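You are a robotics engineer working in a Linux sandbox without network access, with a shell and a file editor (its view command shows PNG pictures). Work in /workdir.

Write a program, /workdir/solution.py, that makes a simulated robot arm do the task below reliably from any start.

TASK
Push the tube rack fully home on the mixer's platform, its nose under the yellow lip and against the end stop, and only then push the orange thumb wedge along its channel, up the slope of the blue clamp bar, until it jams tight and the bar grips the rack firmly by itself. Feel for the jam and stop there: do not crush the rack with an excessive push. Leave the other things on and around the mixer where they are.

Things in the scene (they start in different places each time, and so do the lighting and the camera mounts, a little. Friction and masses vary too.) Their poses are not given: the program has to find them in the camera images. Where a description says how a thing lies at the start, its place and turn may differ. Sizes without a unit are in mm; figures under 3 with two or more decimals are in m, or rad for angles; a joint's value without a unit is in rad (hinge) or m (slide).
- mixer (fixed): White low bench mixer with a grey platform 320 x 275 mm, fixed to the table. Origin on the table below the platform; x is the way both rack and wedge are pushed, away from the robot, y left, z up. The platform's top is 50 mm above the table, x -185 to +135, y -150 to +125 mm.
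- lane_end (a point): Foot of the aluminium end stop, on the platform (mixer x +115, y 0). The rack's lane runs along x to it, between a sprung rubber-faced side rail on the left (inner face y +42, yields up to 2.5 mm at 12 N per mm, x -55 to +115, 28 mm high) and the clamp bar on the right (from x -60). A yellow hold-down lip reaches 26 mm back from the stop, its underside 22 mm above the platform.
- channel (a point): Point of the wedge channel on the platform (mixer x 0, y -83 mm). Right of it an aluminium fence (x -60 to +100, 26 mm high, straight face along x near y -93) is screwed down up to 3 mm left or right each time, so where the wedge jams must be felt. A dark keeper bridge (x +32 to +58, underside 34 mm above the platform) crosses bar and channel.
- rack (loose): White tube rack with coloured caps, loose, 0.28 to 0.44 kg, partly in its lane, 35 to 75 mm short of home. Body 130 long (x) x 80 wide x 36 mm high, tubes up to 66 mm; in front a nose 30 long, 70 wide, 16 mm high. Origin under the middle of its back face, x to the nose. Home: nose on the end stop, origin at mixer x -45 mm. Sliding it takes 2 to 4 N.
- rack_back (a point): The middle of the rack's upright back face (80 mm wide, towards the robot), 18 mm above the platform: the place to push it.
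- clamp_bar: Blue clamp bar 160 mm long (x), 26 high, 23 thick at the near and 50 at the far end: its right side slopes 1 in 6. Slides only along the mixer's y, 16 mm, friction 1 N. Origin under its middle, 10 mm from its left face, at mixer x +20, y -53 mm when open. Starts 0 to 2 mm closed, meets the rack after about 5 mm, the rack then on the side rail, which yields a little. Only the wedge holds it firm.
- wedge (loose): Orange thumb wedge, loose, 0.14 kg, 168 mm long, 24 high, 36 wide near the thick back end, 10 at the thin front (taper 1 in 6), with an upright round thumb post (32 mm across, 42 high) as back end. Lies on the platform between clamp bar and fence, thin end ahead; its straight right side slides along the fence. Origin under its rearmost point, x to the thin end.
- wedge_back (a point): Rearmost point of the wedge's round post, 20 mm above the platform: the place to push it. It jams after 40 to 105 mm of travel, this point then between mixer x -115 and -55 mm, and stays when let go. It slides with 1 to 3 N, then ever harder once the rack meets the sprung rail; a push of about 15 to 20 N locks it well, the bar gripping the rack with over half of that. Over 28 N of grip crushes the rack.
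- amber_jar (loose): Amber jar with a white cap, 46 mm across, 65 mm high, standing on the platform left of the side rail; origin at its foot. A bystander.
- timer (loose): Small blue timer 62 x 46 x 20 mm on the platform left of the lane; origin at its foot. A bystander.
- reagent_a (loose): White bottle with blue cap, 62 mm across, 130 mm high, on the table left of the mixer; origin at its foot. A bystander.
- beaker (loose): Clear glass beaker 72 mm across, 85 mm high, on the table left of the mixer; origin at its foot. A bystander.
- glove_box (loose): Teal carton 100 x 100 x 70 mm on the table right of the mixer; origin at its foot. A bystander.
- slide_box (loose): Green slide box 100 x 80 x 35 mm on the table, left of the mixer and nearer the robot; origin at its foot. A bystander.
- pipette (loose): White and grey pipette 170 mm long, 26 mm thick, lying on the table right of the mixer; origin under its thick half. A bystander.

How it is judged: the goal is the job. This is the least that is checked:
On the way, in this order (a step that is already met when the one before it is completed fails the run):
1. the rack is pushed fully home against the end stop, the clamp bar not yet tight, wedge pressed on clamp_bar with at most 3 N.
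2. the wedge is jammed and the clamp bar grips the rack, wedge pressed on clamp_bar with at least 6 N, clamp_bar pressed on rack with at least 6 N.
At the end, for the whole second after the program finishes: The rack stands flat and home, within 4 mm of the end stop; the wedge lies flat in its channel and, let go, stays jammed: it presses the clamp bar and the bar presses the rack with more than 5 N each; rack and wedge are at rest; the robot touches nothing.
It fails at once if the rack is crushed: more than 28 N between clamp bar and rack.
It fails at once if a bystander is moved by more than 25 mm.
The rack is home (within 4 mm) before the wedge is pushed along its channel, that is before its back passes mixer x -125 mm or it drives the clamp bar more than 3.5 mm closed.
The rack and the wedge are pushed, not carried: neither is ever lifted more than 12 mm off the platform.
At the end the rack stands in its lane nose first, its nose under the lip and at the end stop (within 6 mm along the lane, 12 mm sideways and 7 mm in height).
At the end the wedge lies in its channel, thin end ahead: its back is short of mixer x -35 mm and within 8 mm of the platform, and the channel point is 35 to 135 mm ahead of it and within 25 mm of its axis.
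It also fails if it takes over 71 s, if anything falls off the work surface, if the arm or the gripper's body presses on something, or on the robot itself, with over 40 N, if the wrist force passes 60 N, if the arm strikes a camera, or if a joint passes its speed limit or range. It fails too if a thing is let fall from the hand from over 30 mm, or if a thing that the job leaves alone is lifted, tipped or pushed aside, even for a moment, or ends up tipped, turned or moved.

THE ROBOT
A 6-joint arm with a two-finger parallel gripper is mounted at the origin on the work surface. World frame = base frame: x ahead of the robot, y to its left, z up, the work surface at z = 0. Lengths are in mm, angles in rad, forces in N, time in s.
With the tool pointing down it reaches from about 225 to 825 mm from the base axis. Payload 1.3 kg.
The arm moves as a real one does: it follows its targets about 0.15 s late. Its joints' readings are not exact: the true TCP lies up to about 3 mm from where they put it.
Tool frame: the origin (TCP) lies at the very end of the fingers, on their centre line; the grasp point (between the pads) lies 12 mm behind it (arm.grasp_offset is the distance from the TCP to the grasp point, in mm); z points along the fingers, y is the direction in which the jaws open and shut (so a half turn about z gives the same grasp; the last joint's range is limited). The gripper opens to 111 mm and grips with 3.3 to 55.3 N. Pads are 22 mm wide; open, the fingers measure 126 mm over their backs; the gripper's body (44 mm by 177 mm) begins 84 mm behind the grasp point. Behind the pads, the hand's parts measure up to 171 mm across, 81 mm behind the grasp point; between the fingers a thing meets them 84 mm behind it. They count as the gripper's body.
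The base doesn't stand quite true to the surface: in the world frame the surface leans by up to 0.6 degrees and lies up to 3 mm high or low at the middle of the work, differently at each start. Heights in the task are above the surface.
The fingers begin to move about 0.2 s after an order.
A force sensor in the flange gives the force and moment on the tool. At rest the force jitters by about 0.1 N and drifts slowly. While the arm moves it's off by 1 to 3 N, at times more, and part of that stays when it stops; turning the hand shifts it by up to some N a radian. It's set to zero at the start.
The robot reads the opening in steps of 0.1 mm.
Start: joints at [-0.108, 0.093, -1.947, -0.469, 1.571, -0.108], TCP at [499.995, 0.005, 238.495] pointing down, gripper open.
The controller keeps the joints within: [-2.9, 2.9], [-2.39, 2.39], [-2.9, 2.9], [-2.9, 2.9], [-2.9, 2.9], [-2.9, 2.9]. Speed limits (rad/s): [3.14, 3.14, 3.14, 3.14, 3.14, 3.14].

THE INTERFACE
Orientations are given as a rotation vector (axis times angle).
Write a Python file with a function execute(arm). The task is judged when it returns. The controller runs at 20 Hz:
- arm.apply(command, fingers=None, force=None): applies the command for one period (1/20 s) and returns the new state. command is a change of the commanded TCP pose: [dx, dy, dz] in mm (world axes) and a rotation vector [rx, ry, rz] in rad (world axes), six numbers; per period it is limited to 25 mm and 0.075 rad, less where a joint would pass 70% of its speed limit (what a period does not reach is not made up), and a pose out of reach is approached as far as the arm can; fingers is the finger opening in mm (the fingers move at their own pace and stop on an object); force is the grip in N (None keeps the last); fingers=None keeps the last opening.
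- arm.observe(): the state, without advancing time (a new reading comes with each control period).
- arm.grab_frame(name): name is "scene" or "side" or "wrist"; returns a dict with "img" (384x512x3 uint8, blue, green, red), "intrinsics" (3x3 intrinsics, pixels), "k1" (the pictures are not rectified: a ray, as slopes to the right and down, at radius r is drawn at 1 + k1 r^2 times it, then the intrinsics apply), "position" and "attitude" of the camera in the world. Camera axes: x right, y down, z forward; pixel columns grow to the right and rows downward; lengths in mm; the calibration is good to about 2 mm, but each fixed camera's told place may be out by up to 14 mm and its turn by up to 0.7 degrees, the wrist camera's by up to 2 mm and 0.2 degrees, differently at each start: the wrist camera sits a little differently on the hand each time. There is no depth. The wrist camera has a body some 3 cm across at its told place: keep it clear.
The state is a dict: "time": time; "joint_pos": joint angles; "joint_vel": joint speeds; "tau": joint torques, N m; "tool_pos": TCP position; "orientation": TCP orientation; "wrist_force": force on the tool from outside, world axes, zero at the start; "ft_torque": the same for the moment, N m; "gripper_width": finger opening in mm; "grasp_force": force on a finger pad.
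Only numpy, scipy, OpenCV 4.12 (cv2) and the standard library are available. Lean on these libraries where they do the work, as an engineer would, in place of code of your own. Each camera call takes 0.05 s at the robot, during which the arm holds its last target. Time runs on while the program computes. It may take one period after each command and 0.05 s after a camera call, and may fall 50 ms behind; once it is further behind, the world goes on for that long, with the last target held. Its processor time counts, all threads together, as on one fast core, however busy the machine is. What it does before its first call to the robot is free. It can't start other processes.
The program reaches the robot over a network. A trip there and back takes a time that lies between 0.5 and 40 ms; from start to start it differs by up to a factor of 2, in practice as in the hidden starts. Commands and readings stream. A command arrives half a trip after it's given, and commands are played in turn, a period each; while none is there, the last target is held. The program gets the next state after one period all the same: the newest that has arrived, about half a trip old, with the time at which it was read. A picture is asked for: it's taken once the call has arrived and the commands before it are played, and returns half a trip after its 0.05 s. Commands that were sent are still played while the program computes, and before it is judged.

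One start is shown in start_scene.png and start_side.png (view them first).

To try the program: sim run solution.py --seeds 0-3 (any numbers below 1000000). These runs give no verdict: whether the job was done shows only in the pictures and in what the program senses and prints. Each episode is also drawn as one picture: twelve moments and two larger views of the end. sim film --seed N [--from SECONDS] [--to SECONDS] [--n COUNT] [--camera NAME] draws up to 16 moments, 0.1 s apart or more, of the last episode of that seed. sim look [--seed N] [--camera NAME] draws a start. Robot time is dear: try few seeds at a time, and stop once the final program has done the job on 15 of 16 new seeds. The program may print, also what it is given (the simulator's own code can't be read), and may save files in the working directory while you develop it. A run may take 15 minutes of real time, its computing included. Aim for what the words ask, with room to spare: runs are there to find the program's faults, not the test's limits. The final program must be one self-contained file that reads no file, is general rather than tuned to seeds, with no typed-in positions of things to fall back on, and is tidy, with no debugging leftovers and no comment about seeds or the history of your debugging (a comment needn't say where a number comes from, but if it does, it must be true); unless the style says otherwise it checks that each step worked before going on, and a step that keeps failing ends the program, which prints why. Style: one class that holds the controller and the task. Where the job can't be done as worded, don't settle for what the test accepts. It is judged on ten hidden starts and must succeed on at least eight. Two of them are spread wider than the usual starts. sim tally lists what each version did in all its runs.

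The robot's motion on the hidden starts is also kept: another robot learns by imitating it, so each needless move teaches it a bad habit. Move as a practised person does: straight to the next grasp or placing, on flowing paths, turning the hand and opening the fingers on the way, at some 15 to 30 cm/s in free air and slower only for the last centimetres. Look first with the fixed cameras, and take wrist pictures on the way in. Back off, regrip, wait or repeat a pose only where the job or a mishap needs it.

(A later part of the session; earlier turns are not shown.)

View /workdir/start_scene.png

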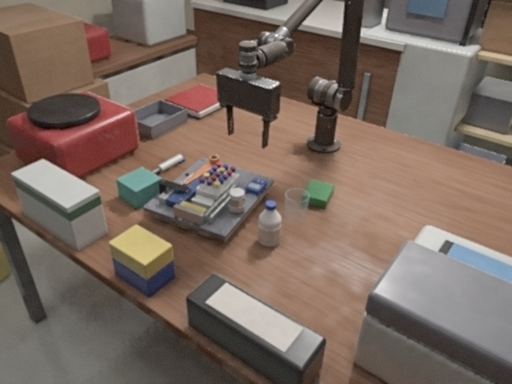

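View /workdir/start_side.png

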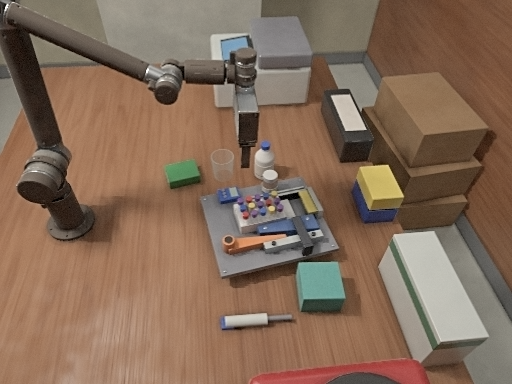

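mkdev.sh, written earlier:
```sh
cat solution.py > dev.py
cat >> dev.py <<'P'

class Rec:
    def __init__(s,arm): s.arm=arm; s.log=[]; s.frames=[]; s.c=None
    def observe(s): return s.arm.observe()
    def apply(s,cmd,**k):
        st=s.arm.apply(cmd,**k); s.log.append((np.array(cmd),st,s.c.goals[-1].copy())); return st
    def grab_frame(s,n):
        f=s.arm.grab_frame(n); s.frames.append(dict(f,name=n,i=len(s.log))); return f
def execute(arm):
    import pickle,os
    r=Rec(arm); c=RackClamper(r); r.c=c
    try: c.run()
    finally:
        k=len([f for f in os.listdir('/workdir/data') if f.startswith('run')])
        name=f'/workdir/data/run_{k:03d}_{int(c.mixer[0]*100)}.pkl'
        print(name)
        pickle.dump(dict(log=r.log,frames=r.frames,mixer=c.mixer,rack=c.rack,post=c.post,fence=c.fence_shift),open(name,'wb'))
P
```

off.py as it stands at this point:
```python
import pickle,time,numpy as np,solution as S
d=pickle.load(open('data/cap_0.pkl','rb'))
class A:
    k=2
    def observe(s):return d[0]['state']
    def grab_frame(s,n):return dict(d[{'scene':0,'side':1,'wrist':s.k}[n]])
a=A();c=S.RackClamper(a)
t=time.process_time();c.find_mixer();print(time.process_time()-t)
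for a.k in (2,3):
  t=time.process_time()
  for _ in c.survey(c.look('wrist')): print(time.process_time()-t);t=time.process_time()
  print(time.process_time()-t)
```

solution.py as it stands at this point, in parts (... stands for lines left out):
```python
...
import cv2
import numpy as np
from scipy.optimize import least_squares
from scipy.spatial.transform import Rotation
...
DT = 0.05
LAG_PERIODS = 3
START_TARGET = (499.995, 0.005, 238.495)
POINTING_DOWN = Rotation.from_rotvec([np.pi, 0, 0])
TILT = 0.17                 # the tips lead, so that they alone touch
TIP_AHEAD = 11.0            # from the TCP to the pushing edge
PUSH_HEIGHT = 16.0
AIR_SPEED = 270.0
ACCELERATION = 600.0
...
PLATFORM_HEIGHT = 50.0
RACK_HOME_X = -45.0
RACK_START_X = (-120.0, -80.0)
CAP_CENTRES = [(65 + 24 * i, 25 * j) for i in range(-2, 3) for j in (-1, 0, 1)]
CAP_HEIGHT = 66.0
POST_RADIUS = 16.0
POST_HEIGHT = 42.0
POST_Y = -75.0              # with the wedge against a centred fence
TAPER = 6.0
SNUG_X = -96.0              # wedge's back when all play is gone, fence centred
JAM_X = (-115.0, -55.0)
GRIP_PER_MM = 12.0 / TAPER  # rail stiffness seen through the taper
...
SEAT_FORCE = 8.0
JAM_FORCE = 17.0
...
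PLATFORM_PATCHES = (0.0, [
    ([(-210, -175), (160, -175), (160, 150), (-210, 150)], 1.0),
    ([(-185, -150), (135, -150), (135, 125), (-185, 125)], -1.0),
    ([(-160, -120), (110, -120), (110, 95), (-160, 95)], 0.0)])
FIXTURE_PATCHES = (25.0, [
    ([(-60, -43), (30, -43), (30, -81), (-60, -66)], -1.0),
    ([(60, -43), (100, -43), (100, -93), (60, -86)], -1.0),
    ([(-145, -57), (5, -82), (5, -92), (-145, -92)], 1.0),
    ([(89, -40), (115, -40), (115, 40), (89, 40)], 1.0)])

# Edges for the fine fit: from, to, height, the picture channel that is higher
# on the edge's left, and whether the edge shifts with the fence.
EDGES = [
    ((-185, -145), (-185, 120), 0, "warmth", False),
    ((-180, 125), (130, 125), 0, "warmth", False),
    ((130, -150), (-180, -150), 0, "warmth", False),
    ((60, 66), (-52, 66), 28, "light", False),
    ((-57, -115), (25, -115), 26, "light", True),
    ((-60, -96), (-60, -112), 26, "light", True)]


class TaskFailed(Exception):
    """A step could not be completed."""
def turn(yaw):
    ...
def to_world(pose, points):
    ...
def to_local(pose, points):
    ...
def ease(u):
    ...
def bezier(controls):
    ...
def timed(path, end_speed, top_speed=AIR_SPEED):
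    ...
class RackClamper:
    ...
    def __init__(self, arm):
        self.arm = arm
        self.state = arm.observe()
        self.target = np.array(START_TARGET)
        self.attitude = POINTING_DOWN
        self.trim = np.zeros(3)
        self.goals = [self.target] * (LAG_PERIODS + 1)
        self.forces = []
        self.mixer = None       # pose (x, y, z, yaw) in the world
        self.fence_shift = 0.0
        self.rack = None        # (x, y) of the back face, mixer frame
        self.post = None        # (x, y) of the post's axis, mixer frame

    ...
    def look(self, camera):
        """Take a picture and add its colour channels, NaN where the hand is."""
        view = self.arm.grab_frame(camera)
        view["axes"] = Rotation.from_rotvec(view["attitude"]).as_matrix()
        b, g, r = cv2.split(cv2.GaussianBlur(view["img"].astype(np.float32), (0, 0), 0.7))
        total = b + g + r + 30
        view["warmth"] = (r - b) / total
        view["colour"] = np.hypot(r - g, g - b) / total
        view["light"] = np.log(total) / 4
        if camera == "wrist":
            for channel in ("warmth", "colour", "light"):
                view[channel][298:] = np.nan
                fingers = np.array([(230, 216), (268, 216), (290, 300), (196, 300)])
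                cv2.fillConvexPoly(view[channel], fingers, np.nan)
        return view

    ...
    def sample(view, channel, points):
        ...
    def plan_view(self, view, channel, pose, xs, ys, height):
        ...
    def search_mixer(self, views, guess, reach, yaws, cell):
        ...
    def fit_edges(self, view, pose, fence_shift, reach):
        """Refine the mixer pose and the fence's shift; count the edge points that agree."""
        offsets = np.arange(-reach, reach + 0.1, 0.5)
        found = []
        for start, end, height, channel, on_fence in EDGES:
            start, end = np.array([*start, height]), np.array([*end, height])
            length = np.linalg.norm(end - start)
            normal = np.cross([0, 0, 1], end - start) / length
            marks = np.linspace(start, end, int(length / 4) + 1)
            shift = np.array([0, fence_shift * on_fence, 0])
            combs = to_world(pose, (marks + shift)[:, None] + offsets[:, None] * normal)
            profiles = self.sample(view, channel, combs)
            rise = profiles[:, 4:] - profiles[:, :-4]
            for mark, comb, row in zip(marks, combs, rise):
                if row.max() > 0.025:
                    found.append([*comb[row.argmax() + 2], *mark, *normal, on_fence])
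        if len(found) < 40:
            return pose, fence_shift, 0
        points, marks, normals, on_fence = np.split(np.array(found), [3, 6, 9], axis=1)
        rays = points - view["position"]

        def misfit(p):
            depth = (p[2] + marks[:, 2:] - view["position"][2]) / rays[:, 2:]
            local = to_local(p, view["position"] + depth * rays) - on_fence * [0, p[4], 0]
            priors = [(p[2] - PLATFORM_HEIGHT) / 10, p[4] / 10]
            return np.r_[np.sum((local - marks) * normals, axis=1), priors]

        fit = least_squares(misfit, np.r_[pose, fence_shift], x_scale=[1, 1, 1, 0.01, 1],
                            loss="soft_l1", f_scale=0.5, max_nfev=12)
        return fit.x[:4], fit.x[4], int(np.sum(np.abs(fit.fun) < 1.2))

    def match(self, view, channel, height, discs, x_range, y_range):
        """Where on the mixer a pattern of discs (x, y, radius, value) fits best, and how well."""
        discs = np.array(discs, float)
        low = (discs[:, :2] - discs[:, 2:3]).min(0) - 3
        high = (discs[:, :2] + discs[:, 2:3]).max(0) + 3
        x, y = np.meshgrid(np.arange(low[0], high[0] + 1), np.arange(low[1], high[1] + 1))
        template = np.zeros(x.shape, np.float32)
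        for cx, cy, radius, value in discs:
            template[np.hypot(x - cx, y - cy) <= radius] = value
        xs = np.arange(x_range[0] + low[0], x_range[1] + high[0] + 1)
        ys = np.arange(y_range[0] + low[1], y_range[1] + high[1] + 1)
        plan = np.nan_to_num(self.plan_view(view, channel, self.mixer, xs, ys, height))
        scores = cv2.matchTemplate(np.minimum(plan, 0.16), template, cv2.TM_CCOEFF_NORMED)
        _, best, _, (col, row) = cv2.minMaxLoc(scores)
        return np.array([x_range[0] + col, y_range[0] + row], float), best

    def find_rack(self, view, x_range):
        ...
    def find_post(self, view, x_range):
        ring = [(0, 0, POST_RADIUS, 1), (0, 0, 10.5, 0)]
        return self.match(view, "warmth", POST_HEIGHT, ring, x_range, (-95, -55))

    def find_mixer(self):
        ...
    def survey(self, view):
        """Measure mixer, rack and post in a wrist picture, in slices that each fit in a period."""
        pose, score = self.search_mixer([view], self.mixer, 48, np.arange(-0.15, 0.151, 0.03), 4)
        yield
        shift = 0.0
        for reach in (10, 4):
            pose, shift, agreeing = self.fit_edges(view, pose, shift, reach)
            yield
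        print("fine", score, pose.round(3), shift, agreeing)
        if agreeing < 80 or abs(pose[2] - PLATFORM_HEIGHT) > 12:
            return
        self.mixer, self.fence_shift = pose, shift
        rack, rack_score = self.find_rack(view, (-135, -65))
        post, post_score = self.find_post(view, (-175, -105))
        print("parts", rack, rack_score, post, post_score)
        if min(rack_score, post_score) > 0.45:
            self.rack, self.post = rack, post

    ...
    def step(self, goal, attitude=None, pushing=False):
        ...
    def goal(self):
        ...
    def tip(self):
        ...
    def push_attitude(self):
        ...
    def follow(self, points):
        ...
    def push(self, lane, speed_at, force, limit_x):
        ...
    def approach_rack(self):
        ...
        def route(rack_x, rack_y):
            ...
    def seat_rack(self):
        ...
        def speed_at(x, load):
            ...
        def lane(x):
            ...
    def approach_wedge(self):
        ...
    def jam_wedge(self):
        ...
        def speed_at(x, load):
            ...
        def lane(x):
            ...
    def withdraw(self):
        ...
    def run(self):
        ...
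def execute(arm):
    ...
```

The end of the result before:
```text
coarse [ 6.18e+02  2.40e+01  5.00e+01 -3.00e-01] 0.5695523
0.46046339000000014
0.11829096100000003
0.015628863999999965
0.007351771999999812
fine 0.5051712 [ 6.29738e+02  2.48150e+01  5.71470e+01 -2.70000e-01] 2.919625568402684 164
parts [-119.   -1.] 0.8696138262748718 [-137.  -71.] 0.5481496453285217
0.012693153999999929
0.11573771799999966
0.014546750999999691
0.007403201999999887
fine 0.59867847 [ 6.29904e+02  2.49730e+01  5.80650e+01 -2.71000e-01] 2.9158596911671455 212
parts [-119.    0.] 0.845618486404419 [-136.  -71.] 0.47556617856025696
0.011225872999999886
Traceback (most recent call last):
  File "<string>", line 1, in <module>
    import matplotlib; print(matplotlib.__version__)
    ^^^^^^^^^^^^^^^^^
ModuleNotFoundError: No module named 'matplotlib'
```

```bash
cd /workdir; cat > off2.py <<'E'
exec(open('off.py').read().split('t=time')[0])
import cProfile,cv2,geo
cv2.setNumThreads(1)
c.find_mixer()
cProfile.run('c.find_mixer()',sort='tottime')
for _ in c.survey(c.look('wrist')):pass
a.k=2;v=c.look('wrist')
for s,e,h,ch,f in S.EDGES:
    s=np.array([*s,h]);e=np.array([*e,h]);n=np.cross([0,0,1],e-s)/np.linalg.norm(e-s)
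    m=np.linspace(s,e,12)+[0,f*c.fence_shift,0];o=np.arange(-6,6.1,.25)
    for ch in ('warmth','light'):
        p=c.sample(v,ch,S.to_world(c.mixer,m[:,None]+o[:,None]*n));r=p[:,8:]-p[:,:-8]
        print(s,ch,o[abs(np.nan_to_num(r)).argmax(1)+4],np.nanmedian(abs(r).max(1)).round(3))
cv2.imwrite('m.png',np.hstack([geo.rect(d[2],c.mixer,h,4,(-200,20),(-160,135)) for h in (0,26)]))
E
python3 off2.py | grep -v '^$' | awk 'NR<14 || !/:[0-9]+\(|\{/'
```

View /workdir/m.png

```text
coarse [ 6.18e+02  2.40e+01  5.00e+01 -3.00e-01] 0.5695523
coarse [ 6.18e+02  2.40e+01  5.00e+01 -3.00e-01] 0.5695523
         1952 function calls (1948 primitive calls) in 0.089 seconds
   Ordered by: internal time
   ncalls  tottime  percall  cumtime  percall filename:lineno(function)
       62    0.032    0.001    0.032    0.001 {matchTemplate}
        1    0.012    0.012    0.071    0.071 solution.py:167(search_mixer)
        4    0.008    0.002    0.014    0.004 solution.py:151(sample)
        2    0.006    0.003    0.016    0.008 solution.py:135(look)
        2    0.005    0.002    0.005    0.002 {GaussianBlur}
        2    0.004    0.002    0.004    0.002 {split}
        5    0.003    0.001    0.004    0.001 solution.py:76(to_world)
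      133    0.003    0.000    0.003    0.000 {method 'reduce' of 'numpy.ufunc' objects}
fine 0.5051712 [ 6.29738e+02  2.48150e+01  5.71470e+01 -2.70000e-01] 2.919625568402684 164
parts [-119.   -1.] 0.8696138262748718 [-137.  -71.] 0.5481496453285217
[-185 -145    0] warmth [-0.75 -0.5   0.   -5.   -5.   -0.25 -0.5   0.5   0.25  0.5   0.25  0.75] 0.039
[-185 -145    0] light [-0.75 -1.   -1.   -5.   -5.   -1.    4.5   4.5  -1.   -0.5  -0.25 -0.5 ] 0.023
[-180  125    0] warmth [-0.25 -0.75  4.25  5.    0.    0.5   0.5  -5.   -5.   -5.   -5.   -5.  ] 0.056
[-180  125    0] light [-1.25 -2.    0.75  1.25 -0.25 -0.5   0.25 -5.   -5.   -5.   -5.   -5.  ] 0.022
[ 130 -150    0] warmth [-5.   -5.   -0.25  2.75 -0.25  0.25  0.    0.   -0.25  0.25 -0.25 -0.75] 0.06
[ 130 -150    0] light [-5.   -5.   -0.5  -0.75 -0.25 -0.5  -1.   -1.   -0.5  -1.   -1.5  -2.  ] 0.088
[60 66 28] warmth [-5.   -5.   -5.   -5.   -5.    0.    0.   -1.    0.   -0.75 -0.25 -0.75] 0.005
[60 66 28] light [-5.   -5.   -5.   -5.   -5.    1.75  1.75  1.75  1.75  1.75  1.75  1.75] 0.098
[ -57 -115   26] warmth [-2.25  0.25 -2.5   5.   -2.25 -2.75 -2.25 -1.75 -2.   -2.25 -2.   -1.75] 0.007
[ -57 -115   26] light [ 0.25  0.   -0.25  0.   -0.25  0.   -0.25  0.25  0.   -0.25  0.25  0.  ] 0.194
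[-60 -96  26] warmth [-0.5  -0.25 -3.   -2.5  -3.   -2.75 -2.25 -2.   -2.5  -2.25 -2.   -2.5 ] 0.007
[-60 -96  26] light [-0.5  -0.25  0.   -0.5   0.    0.25 -0.25  0.    0.5   0.    0.25  0.25] 0.172
```

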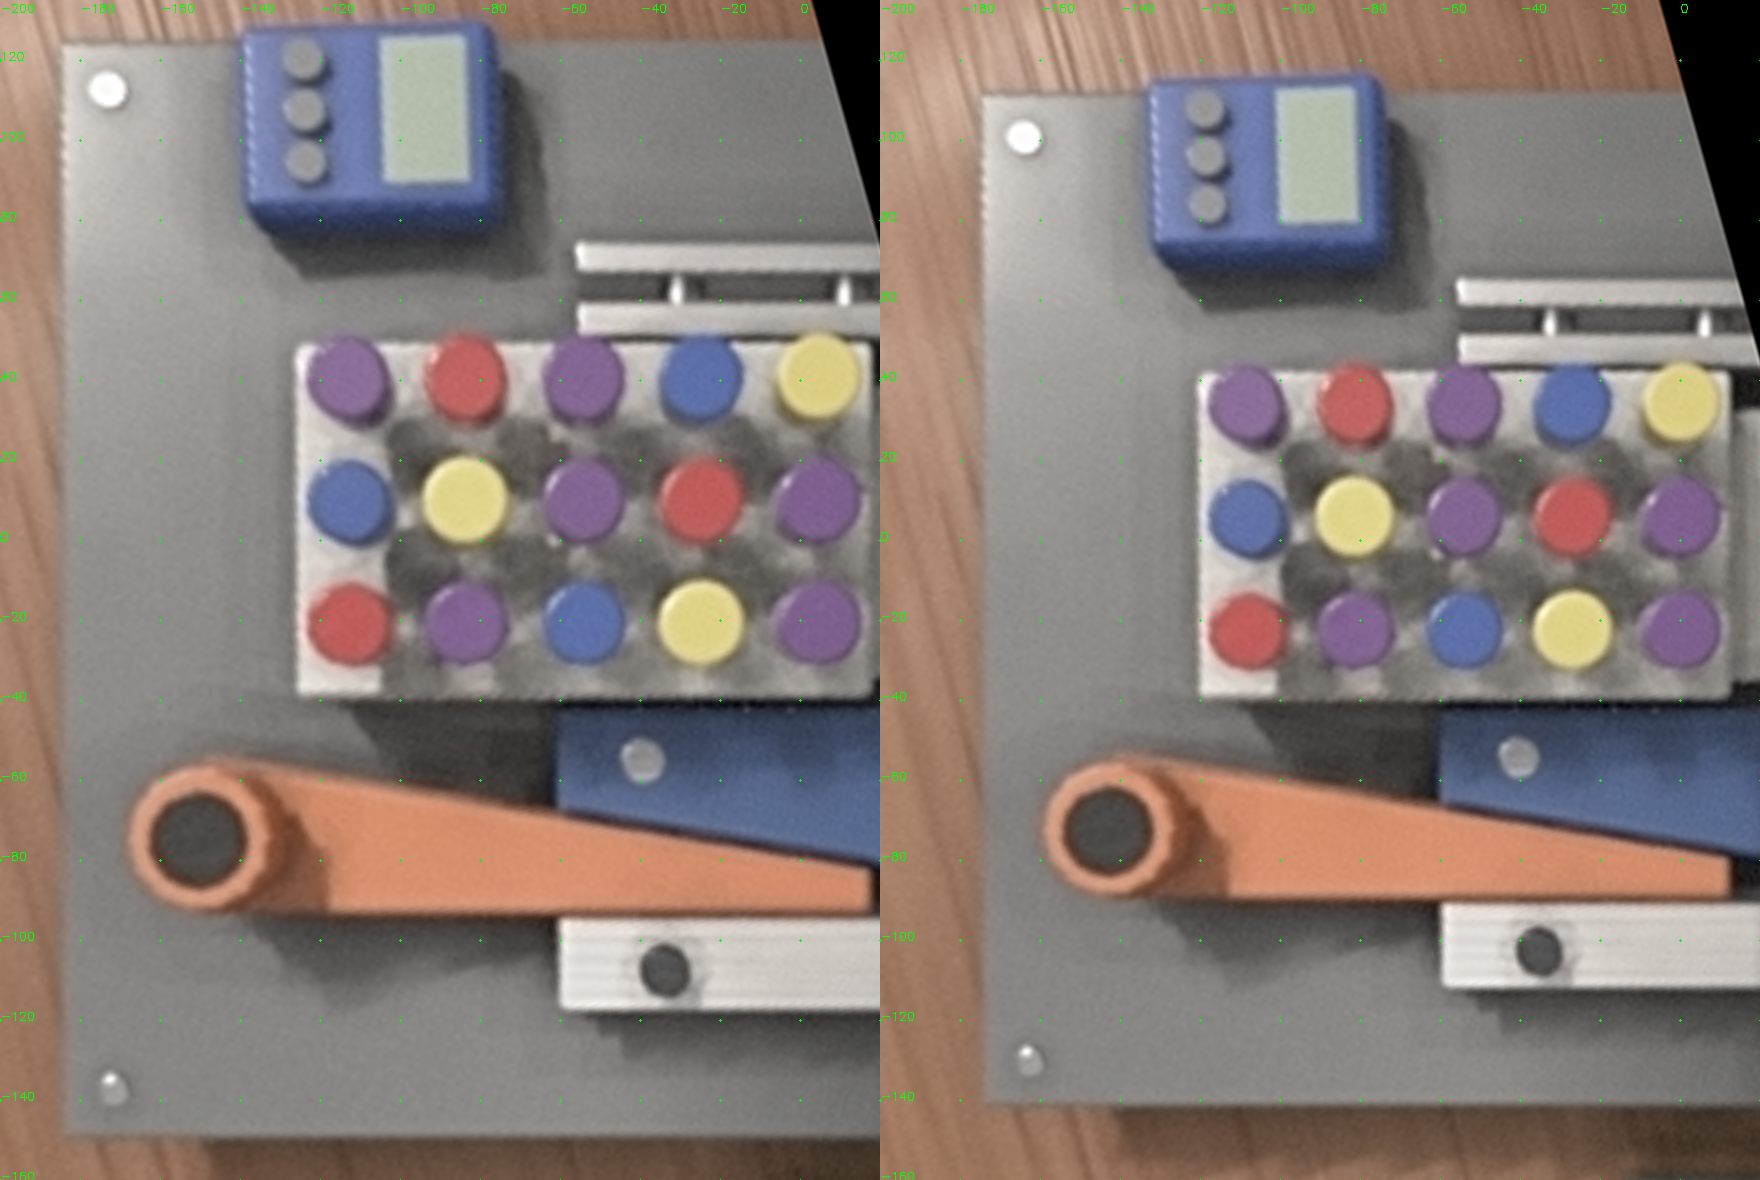

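```bash
cd /workdir; python3 - <<'E'
s=open('solution.py').read()
s=s.replace('''    ((-185, -145), (-185, 120), 0, "warmth", False),
    ((-180, 125), (130, 125), 0, "warmth", False),
    ((130, -150), (-180, -150), 0, "warmth", False),
    ((60, 66), (-52, 66), 28, "light", False),''','''    ((-185.5, -145), (-185.5, 120), 0, "warmth", False),
    ((-180, 125.5), (130, 125.5), 0, "warmth", False),
    ((130, -150.5), (-180, -150.5), 0, "warmth", False),
    ((60, 65), (-52, 65), 28, "light", False),''')
s=s.replace("profiles[:, 4:] - profiles[:, :-4]","profiles[:, 6:] - profiles[:, :-6]").replace("row.argmax() + 2","row.argmax() + 3")
s=s.replace("for reach in (10, 4)","for reach in (12, 5)")
s=s.replace('''view["colour"] = np.hypot(r - g, g - b) / total''','''view["colour"] = np.minimum(np.hypot(r - g, g - b) / total, 0.12)
        view["orange"] = 2 * r - b''').replace('("warmth", "colour", "light")','("warmth", "colour", "orange", "light")')
s=s.replace("np.minimum(plan, 0.16)","plan").replace("(0, 0, 10.5, 0)","(0, 0, 10.5, -0.6)").replace('"warmth", POST_HEIGHT','"orange", POST_HEIGHT')
s=s.replace("        self.arm = arm\n","        cv2.setNumThreads(1)\n        self.arm = arm\n")
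open('solution.py','w').write(s)
E
python3 off.py; sh mkdev.sh; sim run dev.py --seeds 0
cat > tr.py <<'E'
import pickle,sys,glob,numpy as np,solution as S
np.set_printoptions(precision=1,suppress=True,linewidth=200,floatmode='fixed',sign=' ')
d=pickle.load(open(glob.glob(f'data/run_{int(sys.argv[1]):03d}*')[0],'rb'));m=d['mixer']
lo,hi=(float(sys.argv[2]),float(sys.argv[3])) if len(sys.argv)>2 else (0,99)
for c,s,g in d['log']:
  if lo<=s['time']<=hi: print('%.2f'%s['time'],'%4.0f'%(np.linalg.norm(c[:3])*20),S.to_local(m,g)+[11,0,0],S.to_local(m,s['tool_pos'])+[11,0,0],s['wrist_force']@S.turn(m[3]))
E
python3 tr.py 0
```

```text
coarse [ 6.18e+02  2.40e+01  5.00e+01 -3.00e-01] 0.5695523
1.431864138
0.11130249399999981
0.016892040000000108
0.006253644999999697
fine 0.5051712 [ 6.29773e+02  2.50040e+01  5.59620e+01 -2.69000e-01] 2.560416893268711 183
parts [-119.   -1.] 0.8821291923522949 [-138.  -71.] 0.7823001146316528
0.011729724999999913
0.11396819999999996
0.01646395700000003
0.008770529000000415
fine 0.604084 [ 6.30077e+02  2.53400e+01  5.66890e+01 -2.69000e-01] 2.231846612780791 220
parts [-119.   -1.] 0.8616727590560913 [-139.  -71.] 0.8225613832473755
0.011208997999999859
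seed 0: ran (11.27 s, 0.82 s of it while the program computed)
  peaks (forces smoothed over 0.04 s; joint_speed as a share of its limit): {'wrist_N': 19.15, 'joint_speed': 0.33}
  printed:
    coarse [ 6.18e+02  2.40e+01  5.00e+01 -3.00e-01] 0.5686914
    fine 0.5083033 [ 6.29656e+02  2.54410e+01  5.55820e+01 -2.69000e-01] 2.6047547449976998 188
    parts [-119.   -1.] 0.8622521758079529 [-139.  -71.] 0.816683292388916
    seat True [-43.98291262   0.086       15.73835248] 4.2417
    jam True [-103.43271732  -69.31991612   11.08289792] -111.6285284699862 8.7417
    end (array([-46.,   1.]), 0.3068943917751312) (array([-91., -73.]), 0.8360164761543274)
    /workdir/data/run_000_62965.pkl
seed 0 drawn, picture: /workdir/pics/film_2_0.png
1 run
0.92   38 [-108.4  -57.5  182.5] [-112.5  -57.3  178.3] [ 0.1  0.1  0.1]
0.97   38 [-109.6  -56.1  182.0] [-112.5  -57.3  178.3] [ 0.1 -0.5  0.1]
1.02   59 [-111.4  -53.9  181.3] [-112.4  -57.4  178.5] [ 0.1 -0.3 -0.9]
1.07  100 [-114.4  -50.2  179.9] [-111.2  -57.5  179.8] [ 0.1  0.5  0.0]
1.12  129 [-118.3  -45.4  178.1] [-111.0  -57.2  180.7] [-0.1  0.3 -0.2]
1.17  160 [-123.1  -39.6  175.4] [-112.2  -56.8  180.1] [ 0.7 -0.0 -0.3]
1.22  189 [-128.6  -32.9  171.5] [-114.1  -57.4  178.7] [ 2.4 -2.3 -0.6]
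1.27  197 [-133.9  -26.4  166.4] [-117.9  -50.5  176.9] [ 0.9 -0.2  0.1]
1.32  183 [-138.3  -21.0  160.5] [-122.3  -43.8  174.4] [ 0.0 -0.4 -0.4]
1.37  181 [-142.0  -16.4  153.6] [-126.9  -37.8  170.8] [ 0.5  1.3 -0.2]
1.42  193 [-145.2  -12.4  145.4] [-131.5  -31.8  166.2] [ 0.9 -0.1 -0.4]
1.47  218 [-147.9   -9.0  135.4] [-136.2  -25.9  160.7] [ 2.1  0.1 -0.2]
1.59  247 [-150.0   -6.1  123.6] [-147.0  -10.6  146.5] [ 0.1  3.5 -0.0]
1.64  265 [-151.5   -4.0  110.6] [-148.1  -10.9  141.8] [ 2.7 -0.5  1.0]
1.69  266 [-152.3   -2.5   97.4] [-147.4   -9.7  137.5] [ 2.2 -0.8  1.6]
1.74  262 [-152.5   -1.5   84.3] [-148.5   -7.7  128.5] [ 3.0  0.1  1.6]
1.79  257 [-152.2   -0.8   71.5] [-150.6   -5.0  116.8] [ 1.3 -0.0  0.0]
1.84  246 [-151.3   -0.4   59.2] [-151.8   -2.3  104.8] [ 2.0 -0.2  0.4]
1.89  217 [-149.9   -0.3   48.5] [-152.3   -0.4   92.5] [ 2.9  1.1  0.9]
1.94  187 [-148.1   -0.2   39.3] [-151.8   -0.4   80.0] [ 3.3  0.2  0.0]
1.99  159 [-145.8   -0.3   31.7] [-151.3    0.2   68.1] [ 2.1  0.5  0.1]
2.04  132 [-143.1   -0.4   25.7] [-150.4    0.8   57.4] [ 2.6  0.6 -0.3]
2.09  108 [-139.9   -0.5   21.3] [-148.9    1.0   47.9] [ 2.0 -0.1 -0.4]
2.14   90 [-136.4   -0.6   18.5] [-147.3    1.8   39.8] [ 1.4  0.7 -0.1]
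2.19   90 [-132.3   -0.8   16.7] [-145.3    2.4   33.2] [ 1.8  0.2  0.2]
2.24   87 [-127.9   -0.9   16.1] [-144.1    1.7   27.1] [ 2.0 -0.5  0.7]
2.29   59 [-125.0   -1.0   16.0] [-142.9    1.4   21.9] [ 0.9  0.7 -0.6]
2.34   45 [-122.8   -1.0   16.0] [-138.8    1.2   19.6] [ 1.8  0.5 -0.6]
2.39   45 [-120.5   -1.0   16.0] [-133.8    1.0   18.8] [ 1.7 -0.4 -0.6]
2.44   45 [-118.2   -1.0   16.0] [-129.8    0.8   18.1] [ 1.5  0.5 -0.3]
2.49   45 [-116.0   -1.0   16.0] [-126.2    0.6   17.7] [ 1.4 -0.6 -0.8]
2.54   75 [-112.3   -0.9   16.0] [-122.7    0.4   17.8] [ 0.9 -0.4  0.1]
2.59   80 [-108.3   -0.9   16.0] [-119.7    0.2   17.6] [ 1.4  0.1  0.2]
2.64   80 [-104.3   -0.8   16.0] [-117.1    0.3   17.0] [-0.1  0.1  1.0]
2.69   80 [-100.3   -0.7   16.0] [-113.9    0.4   16.7] [-0.5  0.0  1.3]
2.74   80 [-96.2  -0.7  16.0] [-109.9    0.0   16.6] [ 0.1  0.3  0.7]
2.79   80 [-92.2  -0.6  16.0] [-105.8   -0.1   16.5] [ 0.2  0.5  1.2]
2.84   80 [-88.2  -0.6  16.0] [-101.9   -0.3   16.3] [ 0.2 -0.2  1.5]
2.89   80 [-84.2  -0.5  16.0] [-97.8  -0.4  16.2] [ 0.4 -0.7  1.9]
2.94   80 [-80.3  -0.5  16.0] [-93.8  -0.4  16.2] [ 1.0  0.7  1.7]
2.99   80 [-76.3  -0.4  16.0] [-89.8  -0.5  16.1] [-0.0 -0.5  1.4]
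3.04   80 [-72.3  -0.4  16.0] [-85.7  -0.5  16.0] [ 0.1  0.4  2.0]
3.09   80 [-68.3  -0.3  16.0] [-81.7  -0.5  16.0] [ 0.1  0.9  1.7]
3.14   80 [-64.2  -0.3  16.0] [-77.7  -0.5  16.0] [ 0.3 -0.6  1.6]
3.19   80 [-60.2  -0.2  16.0] [-73.7  -0.4  15.9] [ 0.3 -0.6  1.7]
3.24   66 [-56.9  -0.2  16.0] [-69.7  -0.4  15.9] [ 0.3 -0.2  1.9]
3.29   50 [-54.5  -0.1  16.0] [-65.8  -0.4  15.9] [ 0.0 -0.1  1.4]
3.34   37 [-52.6  -0.1  16.0] [-62.0  -0.4  15.9] [ 0.4 -0.5  1.2]
3.39   28 [-51.2  -0.1  16.0] [-58.8  -0.4  15.9] [ 0.2 -0.3  1.7]
3.44   21 [-50.1  -0.1  16.0] [-56.1  -0.3  15.9] [ 0.1 -0.1  1.5]
3.49   16 [-49.4  -0.1  16.0] [-54.0  -0.3  15.9] [-0.2  0.4  1.5]
3.54   12 [-48.8  -0.1  16.0] [-52.4  -0.2  15.9] [ 0.2  0.1  0.9]
3.59   12 [-48.2  -0.0  16.0] [-51.1  -0.2  15.9] [-0.1  0.3  1.2]
3.64   12 [-47.6  -0.0  16.0] [-50.1  -0.2  15.9] [ 0.2 -0.5  0.7]
3.69   12 [-47.0  -0.0  16.0] [-49.3  -0.1  15.9] [ 0.1 -0.2  1.0]
3.74   12 [-46.4  -0.0  16.0] [-48.6  -0.1  15.9] [-0.1 -0.4  1.1]
3.79   12 [-45.8  -0.0  16.0] [-48.0  -0.0  15.9] [ 0.2 -0.3  1.3]
3.84   12 [-45.2  -0.0  16.0] [-47.4  -0.0  15.9] [ 0.1 -0.4  1.2]
3.89   12 [-44.6  -0.0  16.0] [-46.7   0.0  15.9] [ 0.2 -0.1  1.0]
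3.94   12 [-44.0  -0.0  16.0] [-46.1   0.0  15.9] [-0.3  0.0  0.8]
3.99   12 [-43.4   0.0  16.0] [-45.5   0.0  15.9] [-0.2  0.4  1.5]
4.04   12 [-42.8  -0.0  16.0] [-44.9   0.0  15.9] [-0.0  0.3  1.4]
4.09   12 [-42.2  -0.0  16.0] [-44.3   0.0  15.9] [-0.2  0.4  1.2]
4.14   12 [-41.6   0.0  16.0] [-44.2   0.1  15.8] [-3.2 -1.0  3.4]
4.19   12 [-41.0  -0.0  16.0] [-44.1   0.1  15.8] [-5.9 -1.3  5.7]
4.24   12 [-40.4  -0.0  16.0] [-44.0   0.1  15.7] [-8.1 -1.7  8.1]
4.29  115 [-46.1   0.1  16.2] [-43.9   0.1  15.7] [-10.4  -2.1   9.3]
4.34   42 [-48.2   0.1  16.4] [-43.9   0.1  15.7] [-10.4  -2.3   9.7]
4.39   42 [-50.3   0.1  16.6] [-43.9   0.1  15.7] [-10.3  -2.4   9.7]
4.44  101 [-55.3   0.1  17.1] [-44.0   0.1  15.7] [-5.9 -1.1  7.7]
4.49  124 [-61.5   0.1  17.7] [-44.7  -0.3  14.7] [ 2.9  1.3  0.2]
4.54  154 [-69.1  -0.0  18.4] [-48.1  -2.1  13.2] [ 2.4  0.9 -0.7]
4.59  182 [-78.2  -0.2  19.1] [-52.2  -3.8  13.4] [ 3.1  0.5 -0.8]
4.64  210 [-88.7  -0.5  20.0] [-57.3  -5.7  14.5] [ 3.4  0.0 -0.2]
4.69  238 [-100.5   -1.2   20.8] [-63.7  -7.7  15.5] [ 3.1 -1.3  0.4]
4.74  259 [-113.4   -2.5   21.6] [-71.9  -9.3  16.4] [ 3.3 -1.4 -0.0]
4.79  261 [-126.2   -4.5   22.2] [-82.3  -7.3  17.3] [ 2.6 -0.7 -0.6]
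4.84  251 [-138.4   -7.6   22.6] [-93.4  -7.4  18.3] [ 2.9 -0.5  0.2]
4.89  224 [-148.9  -11.5   22.7] [-105.7   -6.9   19.1] [ 2.8  0.7  0.2]
4.94  199 [-157.7  -16.1   22.5] [-118.0   -7.8   19.9] [ 2.9  0.0  0.7]
4.99  182 [-165.1  -21.4   22.1] [-130.4   -8.1   20.4] [ 3.1  0.7  0.4]
5.04  171 [-171.1  -27.5   21.6] [-140.7  -12.0   20.7] [ 2.3 -1.0 -0.2]
5.09  165 [-175.9  -34.1   20.8] [-149.7  -16.6   20.7] [ 1.7 -0.2 -0.9]
5.14  160 [-179.4  -41.3   20.0] [-157.9  -20.8   20.6] [ 1.1 -1.3 -1.8]
5.19  152 [-181.5  -48.6   19.1] [-165.2  -24.6   20.1] [ 1.4  0.3  0.1]
5.24  136 [-182.1  -55.3   18.2] [-170.2  -31.8   19.6] [ 2.5 -0.6  0.0]
5.29  113 [-181.4  -60.8   17.4] [-174.3  -38.2   18.9] [ 2.2  0.3 -0.1]
5.34   92 [-179.6  -65.0   16.8] [-176.9  -44.9   18.1] [ 1.6  0.3  0.4]
5.39   80 [-176.9  -68.0   16.4] [-178.2  -51.4   17.4] [ 1.4  0.4 -0.4]
5.44   84 [-173.2  -69.9   16.2] [-178.5  -56.9   16.8] [ 1.4 -0.3  0.4]
5.49  102 [-168.2  -70.8   16.0] [-177.5  -61.6   16.9] [ 1.7 -0.5  0.2]
5.54   86 [-163.9  -71.0   16.0] [-175.4  -65.4   17.6] [ 2.5  0.2  0.5]
5.59   58 [-161.0  -71.0   16.0] [-173.9  -69.0   17.4] [-0.2 -0.2  0.2]
5.64   45 [-158.8  -71.0   16.0] [-169.9  -70.9   17.8] [ 1.0 -0.1 -0.3]
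5.69   45 [-156.5  -71.0   16.0] [-165.7  -72.3   18.1] [ 2.1 -0.3  0.7]
5.74   45 [-154.2  -71.0   16.0] [-162.5  -73.4   17.8] [ 2.3 -0.1  0.8]
5.79   45 [-152.0  -71.1   16.0] [-159.6  -74.3   17.5] [ 2.3 -0.7  0.4]
5.84   60 [-149.0  -71.2   16.0] [-157.2  -73.5   17.2] [ 2.4 -0.4 -0.1]
5.89   60 [-146.0  -71.3   16.0] [-155.0  -72.3   16.9] [ 1.8 -0.8  0.4]
5.94   60 [-143.0  -71.4   16.0] [-152.8  -71.6   16.6] [ 1.5 -0.1  0.0]
5.99   60 [-140.0  -71.5   16.0] [-150.3  -71.0   16.3] [ 1.2  0.8  0.4]
6.04   60 [-137.0  -71.6   16.0] [-147.6  -70.3   16.2] [ 1.3 -0.3  0.5]
6.09   60 [-134.0  -71.7   16.0] [-144.8  -69.6   16.1] [ 1.0  0.3  0.1]
6.14   60 [-131.0  -71.8   16.0] [-142.2  -69.6   15.9] [-0.0 -0.4  0.8]
6.19   60 [-128.0  -71.9   16.0] [-139.3  -69.9   15.8] [ 0.4 -0.7  0.5]
6.24   60 [-125.0  -72.0   16.0] [-136.1  -70.3   15.8] [-0.1 -0.4  0.2]
6.29   54 [-122.3  -72.1   16.0] [-132.8  -71.3   15.8] [ 0.3 -0.8  0.5]
6.34   43 [-120.2  -72.1   16.0] [-129.6  -72.1   15.8] [ 0.6 -0.5  0.3]
6.39   34 [-118.5  -72.2   16.0] [-126.6  -72.3   15.8] [ 0.9 -0.9  0.3]
6.44   27 [-117.1  -72.2   16.0] [-124.0  -72.5   15.8] [-0.4 -0.4  0.4]
6.49   22 [-116.0  -72.3   16.0] [-121.9  -72.5   15.7] [-0.5 -0.5  0.6]
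6.54   18 [-115.1  -72.3   16.0] [-120.0  -72.5   15.8] [-0.4 -0.8  0.8]
6.59   15 [-114.4  -72.3   16.0] [-118.4  -72.6   15.7] [-0.6 -0.3  0.7]
6.64   15 [-113.6  -72.3   16.0] [-117.2  -72.6   15.7] [-0.4 -0.4  1.3]
6.69   15 [-112.9  -72.4   16.0] [-116.1  -72.6   15.7] [-0.2  0.1  1.0]
6.74   15 [-112.1  -72.4   16.0] [-115.2  -72.6   15.7] [-0.8 -0.1  0.8]
6.79   15 [-111.4  -72.4   16.0] [-114.3  -72.6   15.8] [-0.8 -0.4  0.6]
6.84   15 [-110.6  -72.4   16.0] [-113.5  -72.6   15.8] [-0.8 -0.3  0.4]
6.89   15 [-109.9  -72.4   16.0] [-112.7  -72.6   15.8] [-0.6 -0.5  1.3]
6.94   15 [-109.1  -72.4   16.0] [-112.1  -72.6   15.7] [-1.9 -0.4  1.6]
6.99   15 [-108.4  -72.4   16.0] [-111.6  -72.6   15.7] [-2.5 -0.6  2.3]
7.04   15 [-107.6  -72.4   16.0] [-111.0  -72.6   15.6] [-3.8 -1.0  3.1]
7.09   15 [-106.9  -72.4   16.0] [-110.5  -72.5   15.5] [-5.0 -0.8  3.3]
7.14   15 [-106.1  -72.4   16.0] [-110.1  -72.5   15.3] [-5.4 -0.9  4.4]
7.19   15 [-105.4  -72.4   16.0] [-109.7  -72.4   15.2] [-5.9 -0.8  4.8]
7.24   15 [-104.6  -72.4   16.0] [-109.3  -72.3   15.0] [-6.1 -0.6  4.3]
7.29   15 [-103.9  -72.4   16.0] [-108.9  -72.3   14.8] [-7.6 -1.0  5.0]
7.34   15 [-103.1  -72.4   16.0] [-108.5  -72.2   14.6] [-7.6 -1.6  5.5]
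7.39   15 [-102.4  -72.4   16.0] [-108.1  -72.2   14.4] [-8.4 -1.4  6.1]
7.44   14 [-101.7  -72.4   16.0] [-107.7  -72.1   14.2] [-8.6 -1.6  5.3]
7.49   13 [-101.0  -72.4   16.0] [-107.4  -71.9   13.9] [-9.4 -1.5  6.4]
7.54   12 [-100.4  -72.4   16.0] [-106.9  -71.9   13.8] [-10.1  -0.8   7.0]
7.59   11 [-99.9 -72.4  16.0] [-106.6  -71.7   13.6] [-10.8  -1.4   7.1]
7.64    9 [-99.4 -72.4  16.0] [-106.3  -71.6   13.4] [-11.2  -1.3   7.5]
7.69    8 [-99.0 -72.4  16.0] [-105.9  -71.5   13.3] [-11.3  -1.2   7.5]
7.74    8 [-98.6 -72.4  16.0] [-105.7  -71.4   13.1] [-12.3  -1.4   7.8]
7.79    6 [-98.3 -72.4  16.0] [-105.5  -71.3   12.9] [-12.4  -1.4   7.6]
7.84    6 [-98.0 -72.4  16.0] [-105.2  -71.2   12.8] [-12.7  -1.7   8.3]
7.89    5 [-97.7 -72.4  16.0] [-105.0  -71.2   12.8] [-12.8  -1.7   8.3]
7.94    5 [-97.5 -72.4  16.0] [-104.9  -70.9   12.5] [-13.3  -1.6   8.1]
7.99    4 [-97.3 -72.4  16.0] [-104.9  -70.8   12.3] [-13.4  -2.4   7.7]
8.04    4 [-97.1 -72.4  16.0] [-104.8  -70.7   12.2] [-13.8  -1.8   8.0]
8.09    4 [-96.9 -72.4  16.0] [-104.6  -70.6   12.2] [-13.7  -1.7   8.4]
8.14    4 [-96.7 -72.4  16.0] [-104.4  -70.6   12.1] [-14.1  -2.0   8.8]
8.19    4 [-96.5 -72.4  16.0] [-104.3  -70.5   12.1] [-14.1  -1.9   9.0]
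8.24    4 [-96.3 -72.4  16.0] [-104.2  -70.5   12.0] [-14.4  -2.1   8.9]
8.29    4 [-96.1 -72.4  16.0] [-104.2  -70.3   11.9] [-13.9  -2.0   7.9]
8.34    4 [-95.9 -72.4  16.0] [-104.1  -70.1   11.7] [-14.6  -2.4   9.0]
8.39    4 [-95.7 -72.4  16.0] [-104.1  -70.0   11.6] [-14.5  -2.7   8.3]
8.44    4 [-95.5 -72.4  16.0] [-104.1  -69.7   11.4] [-14.9  -2.5   8.2]
8.49    4 [-95.3 -72.4  16.0] [-104.0  -69.6   11.3] [-14.7  -2.4   8.4]
8.54    4 [-95.1 -72.4  16.0] [-104.0  -69.5   11.2] [-15.3  -2.3   9.0]
8.59    4 [-94.9 -72.4  16.0] [-103.8  -69.4   11.2] [-14.5  -2.2   7.9]
8.64    4 [-94.7 -72.4  16.0] [-103.7  -69.4   11.2] [-15.2  -2.7   8.2]
8.69    4 [-94.5 -72.4  16.0] [-103.6  -69.3   11.1] [-15.3  -2.3   8.4]
8.74    4 [-94.3 -72.4  16.0] [-103.4  -69.3   11.1] [-15.4  -2.5   8.6]
8.79  229 [-104.1  -69.3   11.1] [-103.3  -69.3   11.1] [-15.4  -2.3   8.6]
8.84   42 [-106.2  -69.3   11.4] [-103.2  -69.1   10.9] [-14.9  -2.1   8.3]
8.89   70 [-109.5  -69.3   12.6] [-103.2  -68.9   10.8] [-12.0  -1.8   5.9]
8.94   94 [-113.2  -69.3   15.5] [-103.5  -68.9   11.0] [-4.2 -1.6  0.0]
8.99  118 [-116.8  -69.3   20.2] [-104.0  -68.7   11.4] [ 0.6 -1.0  0.1]
9.04  146 [-119.9  -69.3   26.7] [-105.5  -68.7   12.3] [ 2.7 -0.3 -0.0]
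9.09  174 [-122.6  -69.3   35.0] [-108.9  -69.3   14.5] [ 1.5 -0.6 -0.6]
9.14  202 [-124.7  -69.3   44.9] [-112.0  -69.3   19.1] [ 2.6  0.2 -0.0]
9.19  227 [-126.3  -69.3   56.1] [-115.1  -69.1   25.1] [ 2.6 -1.2 -0.7]
9.24  211 [-127.3  -69.3   66.6] [-117.9  -69.1   32.6] [ 1.9  0.1 -1.2]
9.29  183 [-127.9  -69.3   75.8] [-120.2  -69.0   41.7] [ 3.5 -0.0 -0.9]
9.34  155 [-128.2  -69.3   83.5] [-123.7  -69.3   50.3] [ 2.6  0.4 -0.4]
9.39  127 [-128.3  -69.3   89.8] [-126.2  -69.2   58.6] [ 0.6 -0.3 -0.2]
9.44   98 [-128.4  -69.3   94.7] [-127.0  -69.2   67.7] [ 1.3  0.3  1.2]
9.49   69 [-128.4  -69.3   98.2] [-127.4  -69.2   75.9] [ 1.5 -0.1  0.2]
9.54   33 [-128.4  -69.3   99.8] [-127.8  -69.1   82.6] [ 2.1 -0.1 -0.7]
9.59   25 [-128.4  -69.3  101.1] [-128.0  -69.2   88.0] [ 2.7 -0.1  0.7]
9.64    0 [-128.4  -69.3  101.1] [-128.2  -69.2   91.9] [ 3.2 -0.6  0.4]
9.69    0 [-128.4  -69.3  101.1] [-128.5  -69.6   94.6] [ 2.4 -0.3 -0.2]
9.74    0 [-128.4  -69.3  101.1] [-128.6  -69.6   96.6] [ 1.8 -0.2 -0.2]
9.79    0 [-128.4  -69.3  101.1] [-128.7  -69.7   97.8] [ 1.8 -0.1 -0.3]
```

View /workdir/pics/film_2_0.png

```bash
cd /workdir; cat > fr.py <<'E'
import pickle,sys,glob,numpy as np,cv2
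d=pickle.load(open(glob.glob(f'data/run_{int(sys.argv[1]):03d}*')[0],'rb'))
cv2.imwrite('m.png',cv2.resize(np.hstack([f['img'] for f in d['frames'] if f['name']=='wrist']),None,fx=2,fy=2,interpolation=cv2.INTER_CUBIC))
E
python3 fr.py 0; cat > off3.py <<'E'
exec(open('off.py').read().split('t=time')[0])
import cProfile,cv2
cProfile.run('c.find_mixer()',sort='tottime')
cProfile.run('for _ in c.survey(c.look("wrist")):pass',sort='tottime')
E
python3 off3.py | grep -A6 -E 'ncalls'
```

View /workdir/m.png

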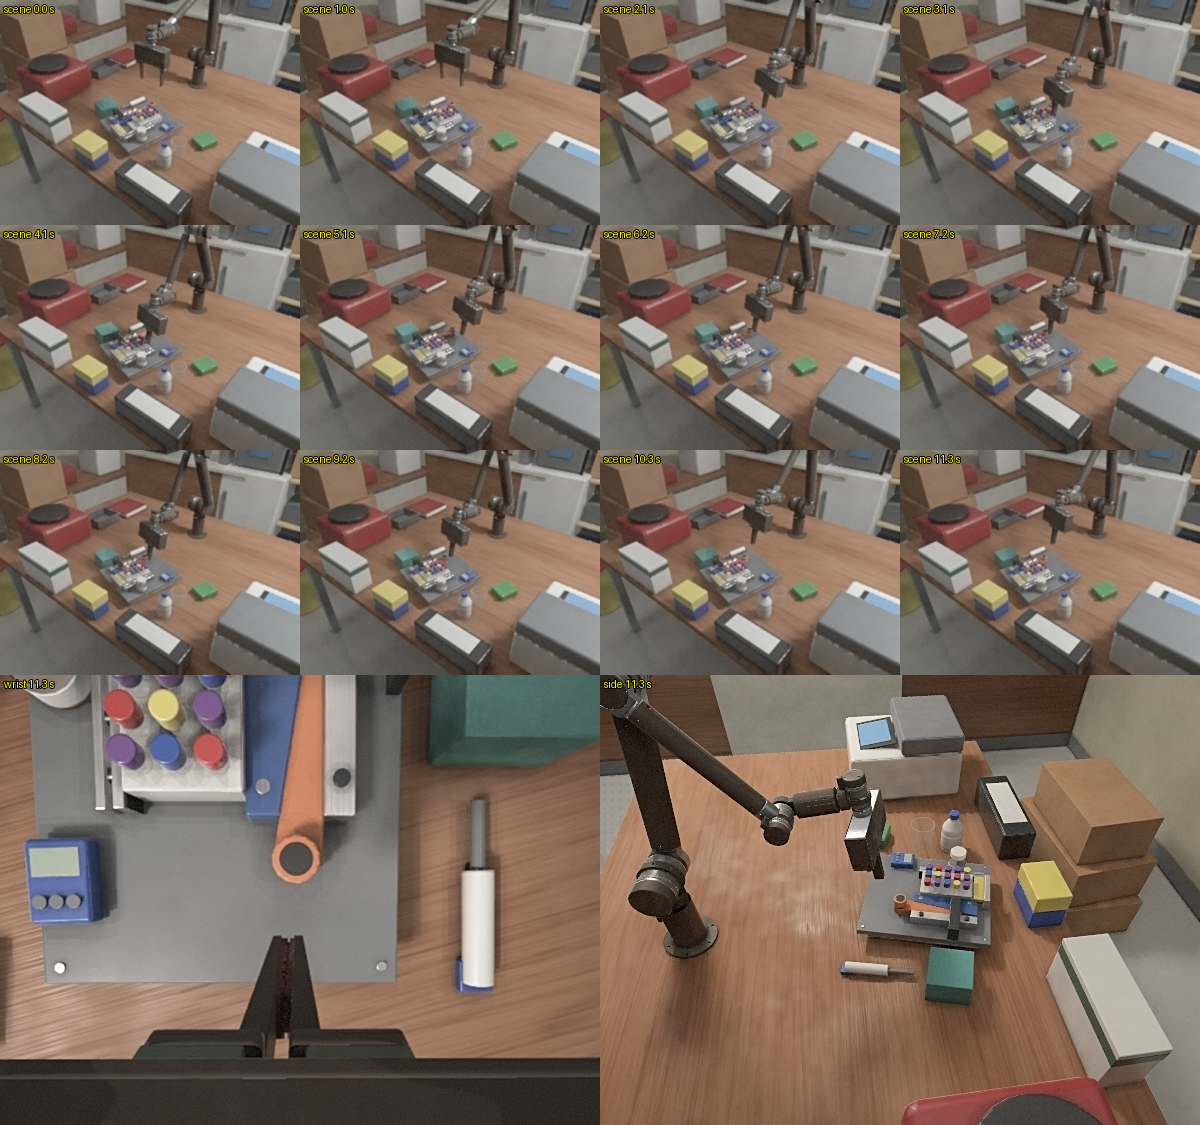

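```text
   ncalls  tottime  percall  cumtime  percall filename:lineno(function)
        6    0.041    0.007    0.041    0.007 {method 'astype' of 'numpy.ndarray' objects}
       62    0.027    0.000    0.027    0.000 {matchTemplate}
        1    0.009    0.009    0.060    0.060 solution.py:169(search_mixer)
        2    0.008    0.004    0.058    0.029 solution.py:136(look)
        4    0.007    0.002    0.012    0.003 solution.py:153(sample)
        2    0.005    0.002    0.005    0.002 {GaussianBlur}
--
   ncalls  tottime  percall  cumtime  percall filename:lineno(function)
       24    0.095    0.004    0.095    0.004 {matchTemplate}
        1    0.005    0.005    0.103    0.103 solution.py:169(search_mixer)
       16    0.005    0.000    0.009    0.001 solution.py:153(sample)
      857    0.004    0.000    0.004    0.000 {method 'reduce' of 'numpy.ufunc' objects}
        1    0.003    0.003    0.006    0.006 solution.py:136(look)
        2    0.003    0.001    0.031    0.016 solution.py:190(fit_edges)
```

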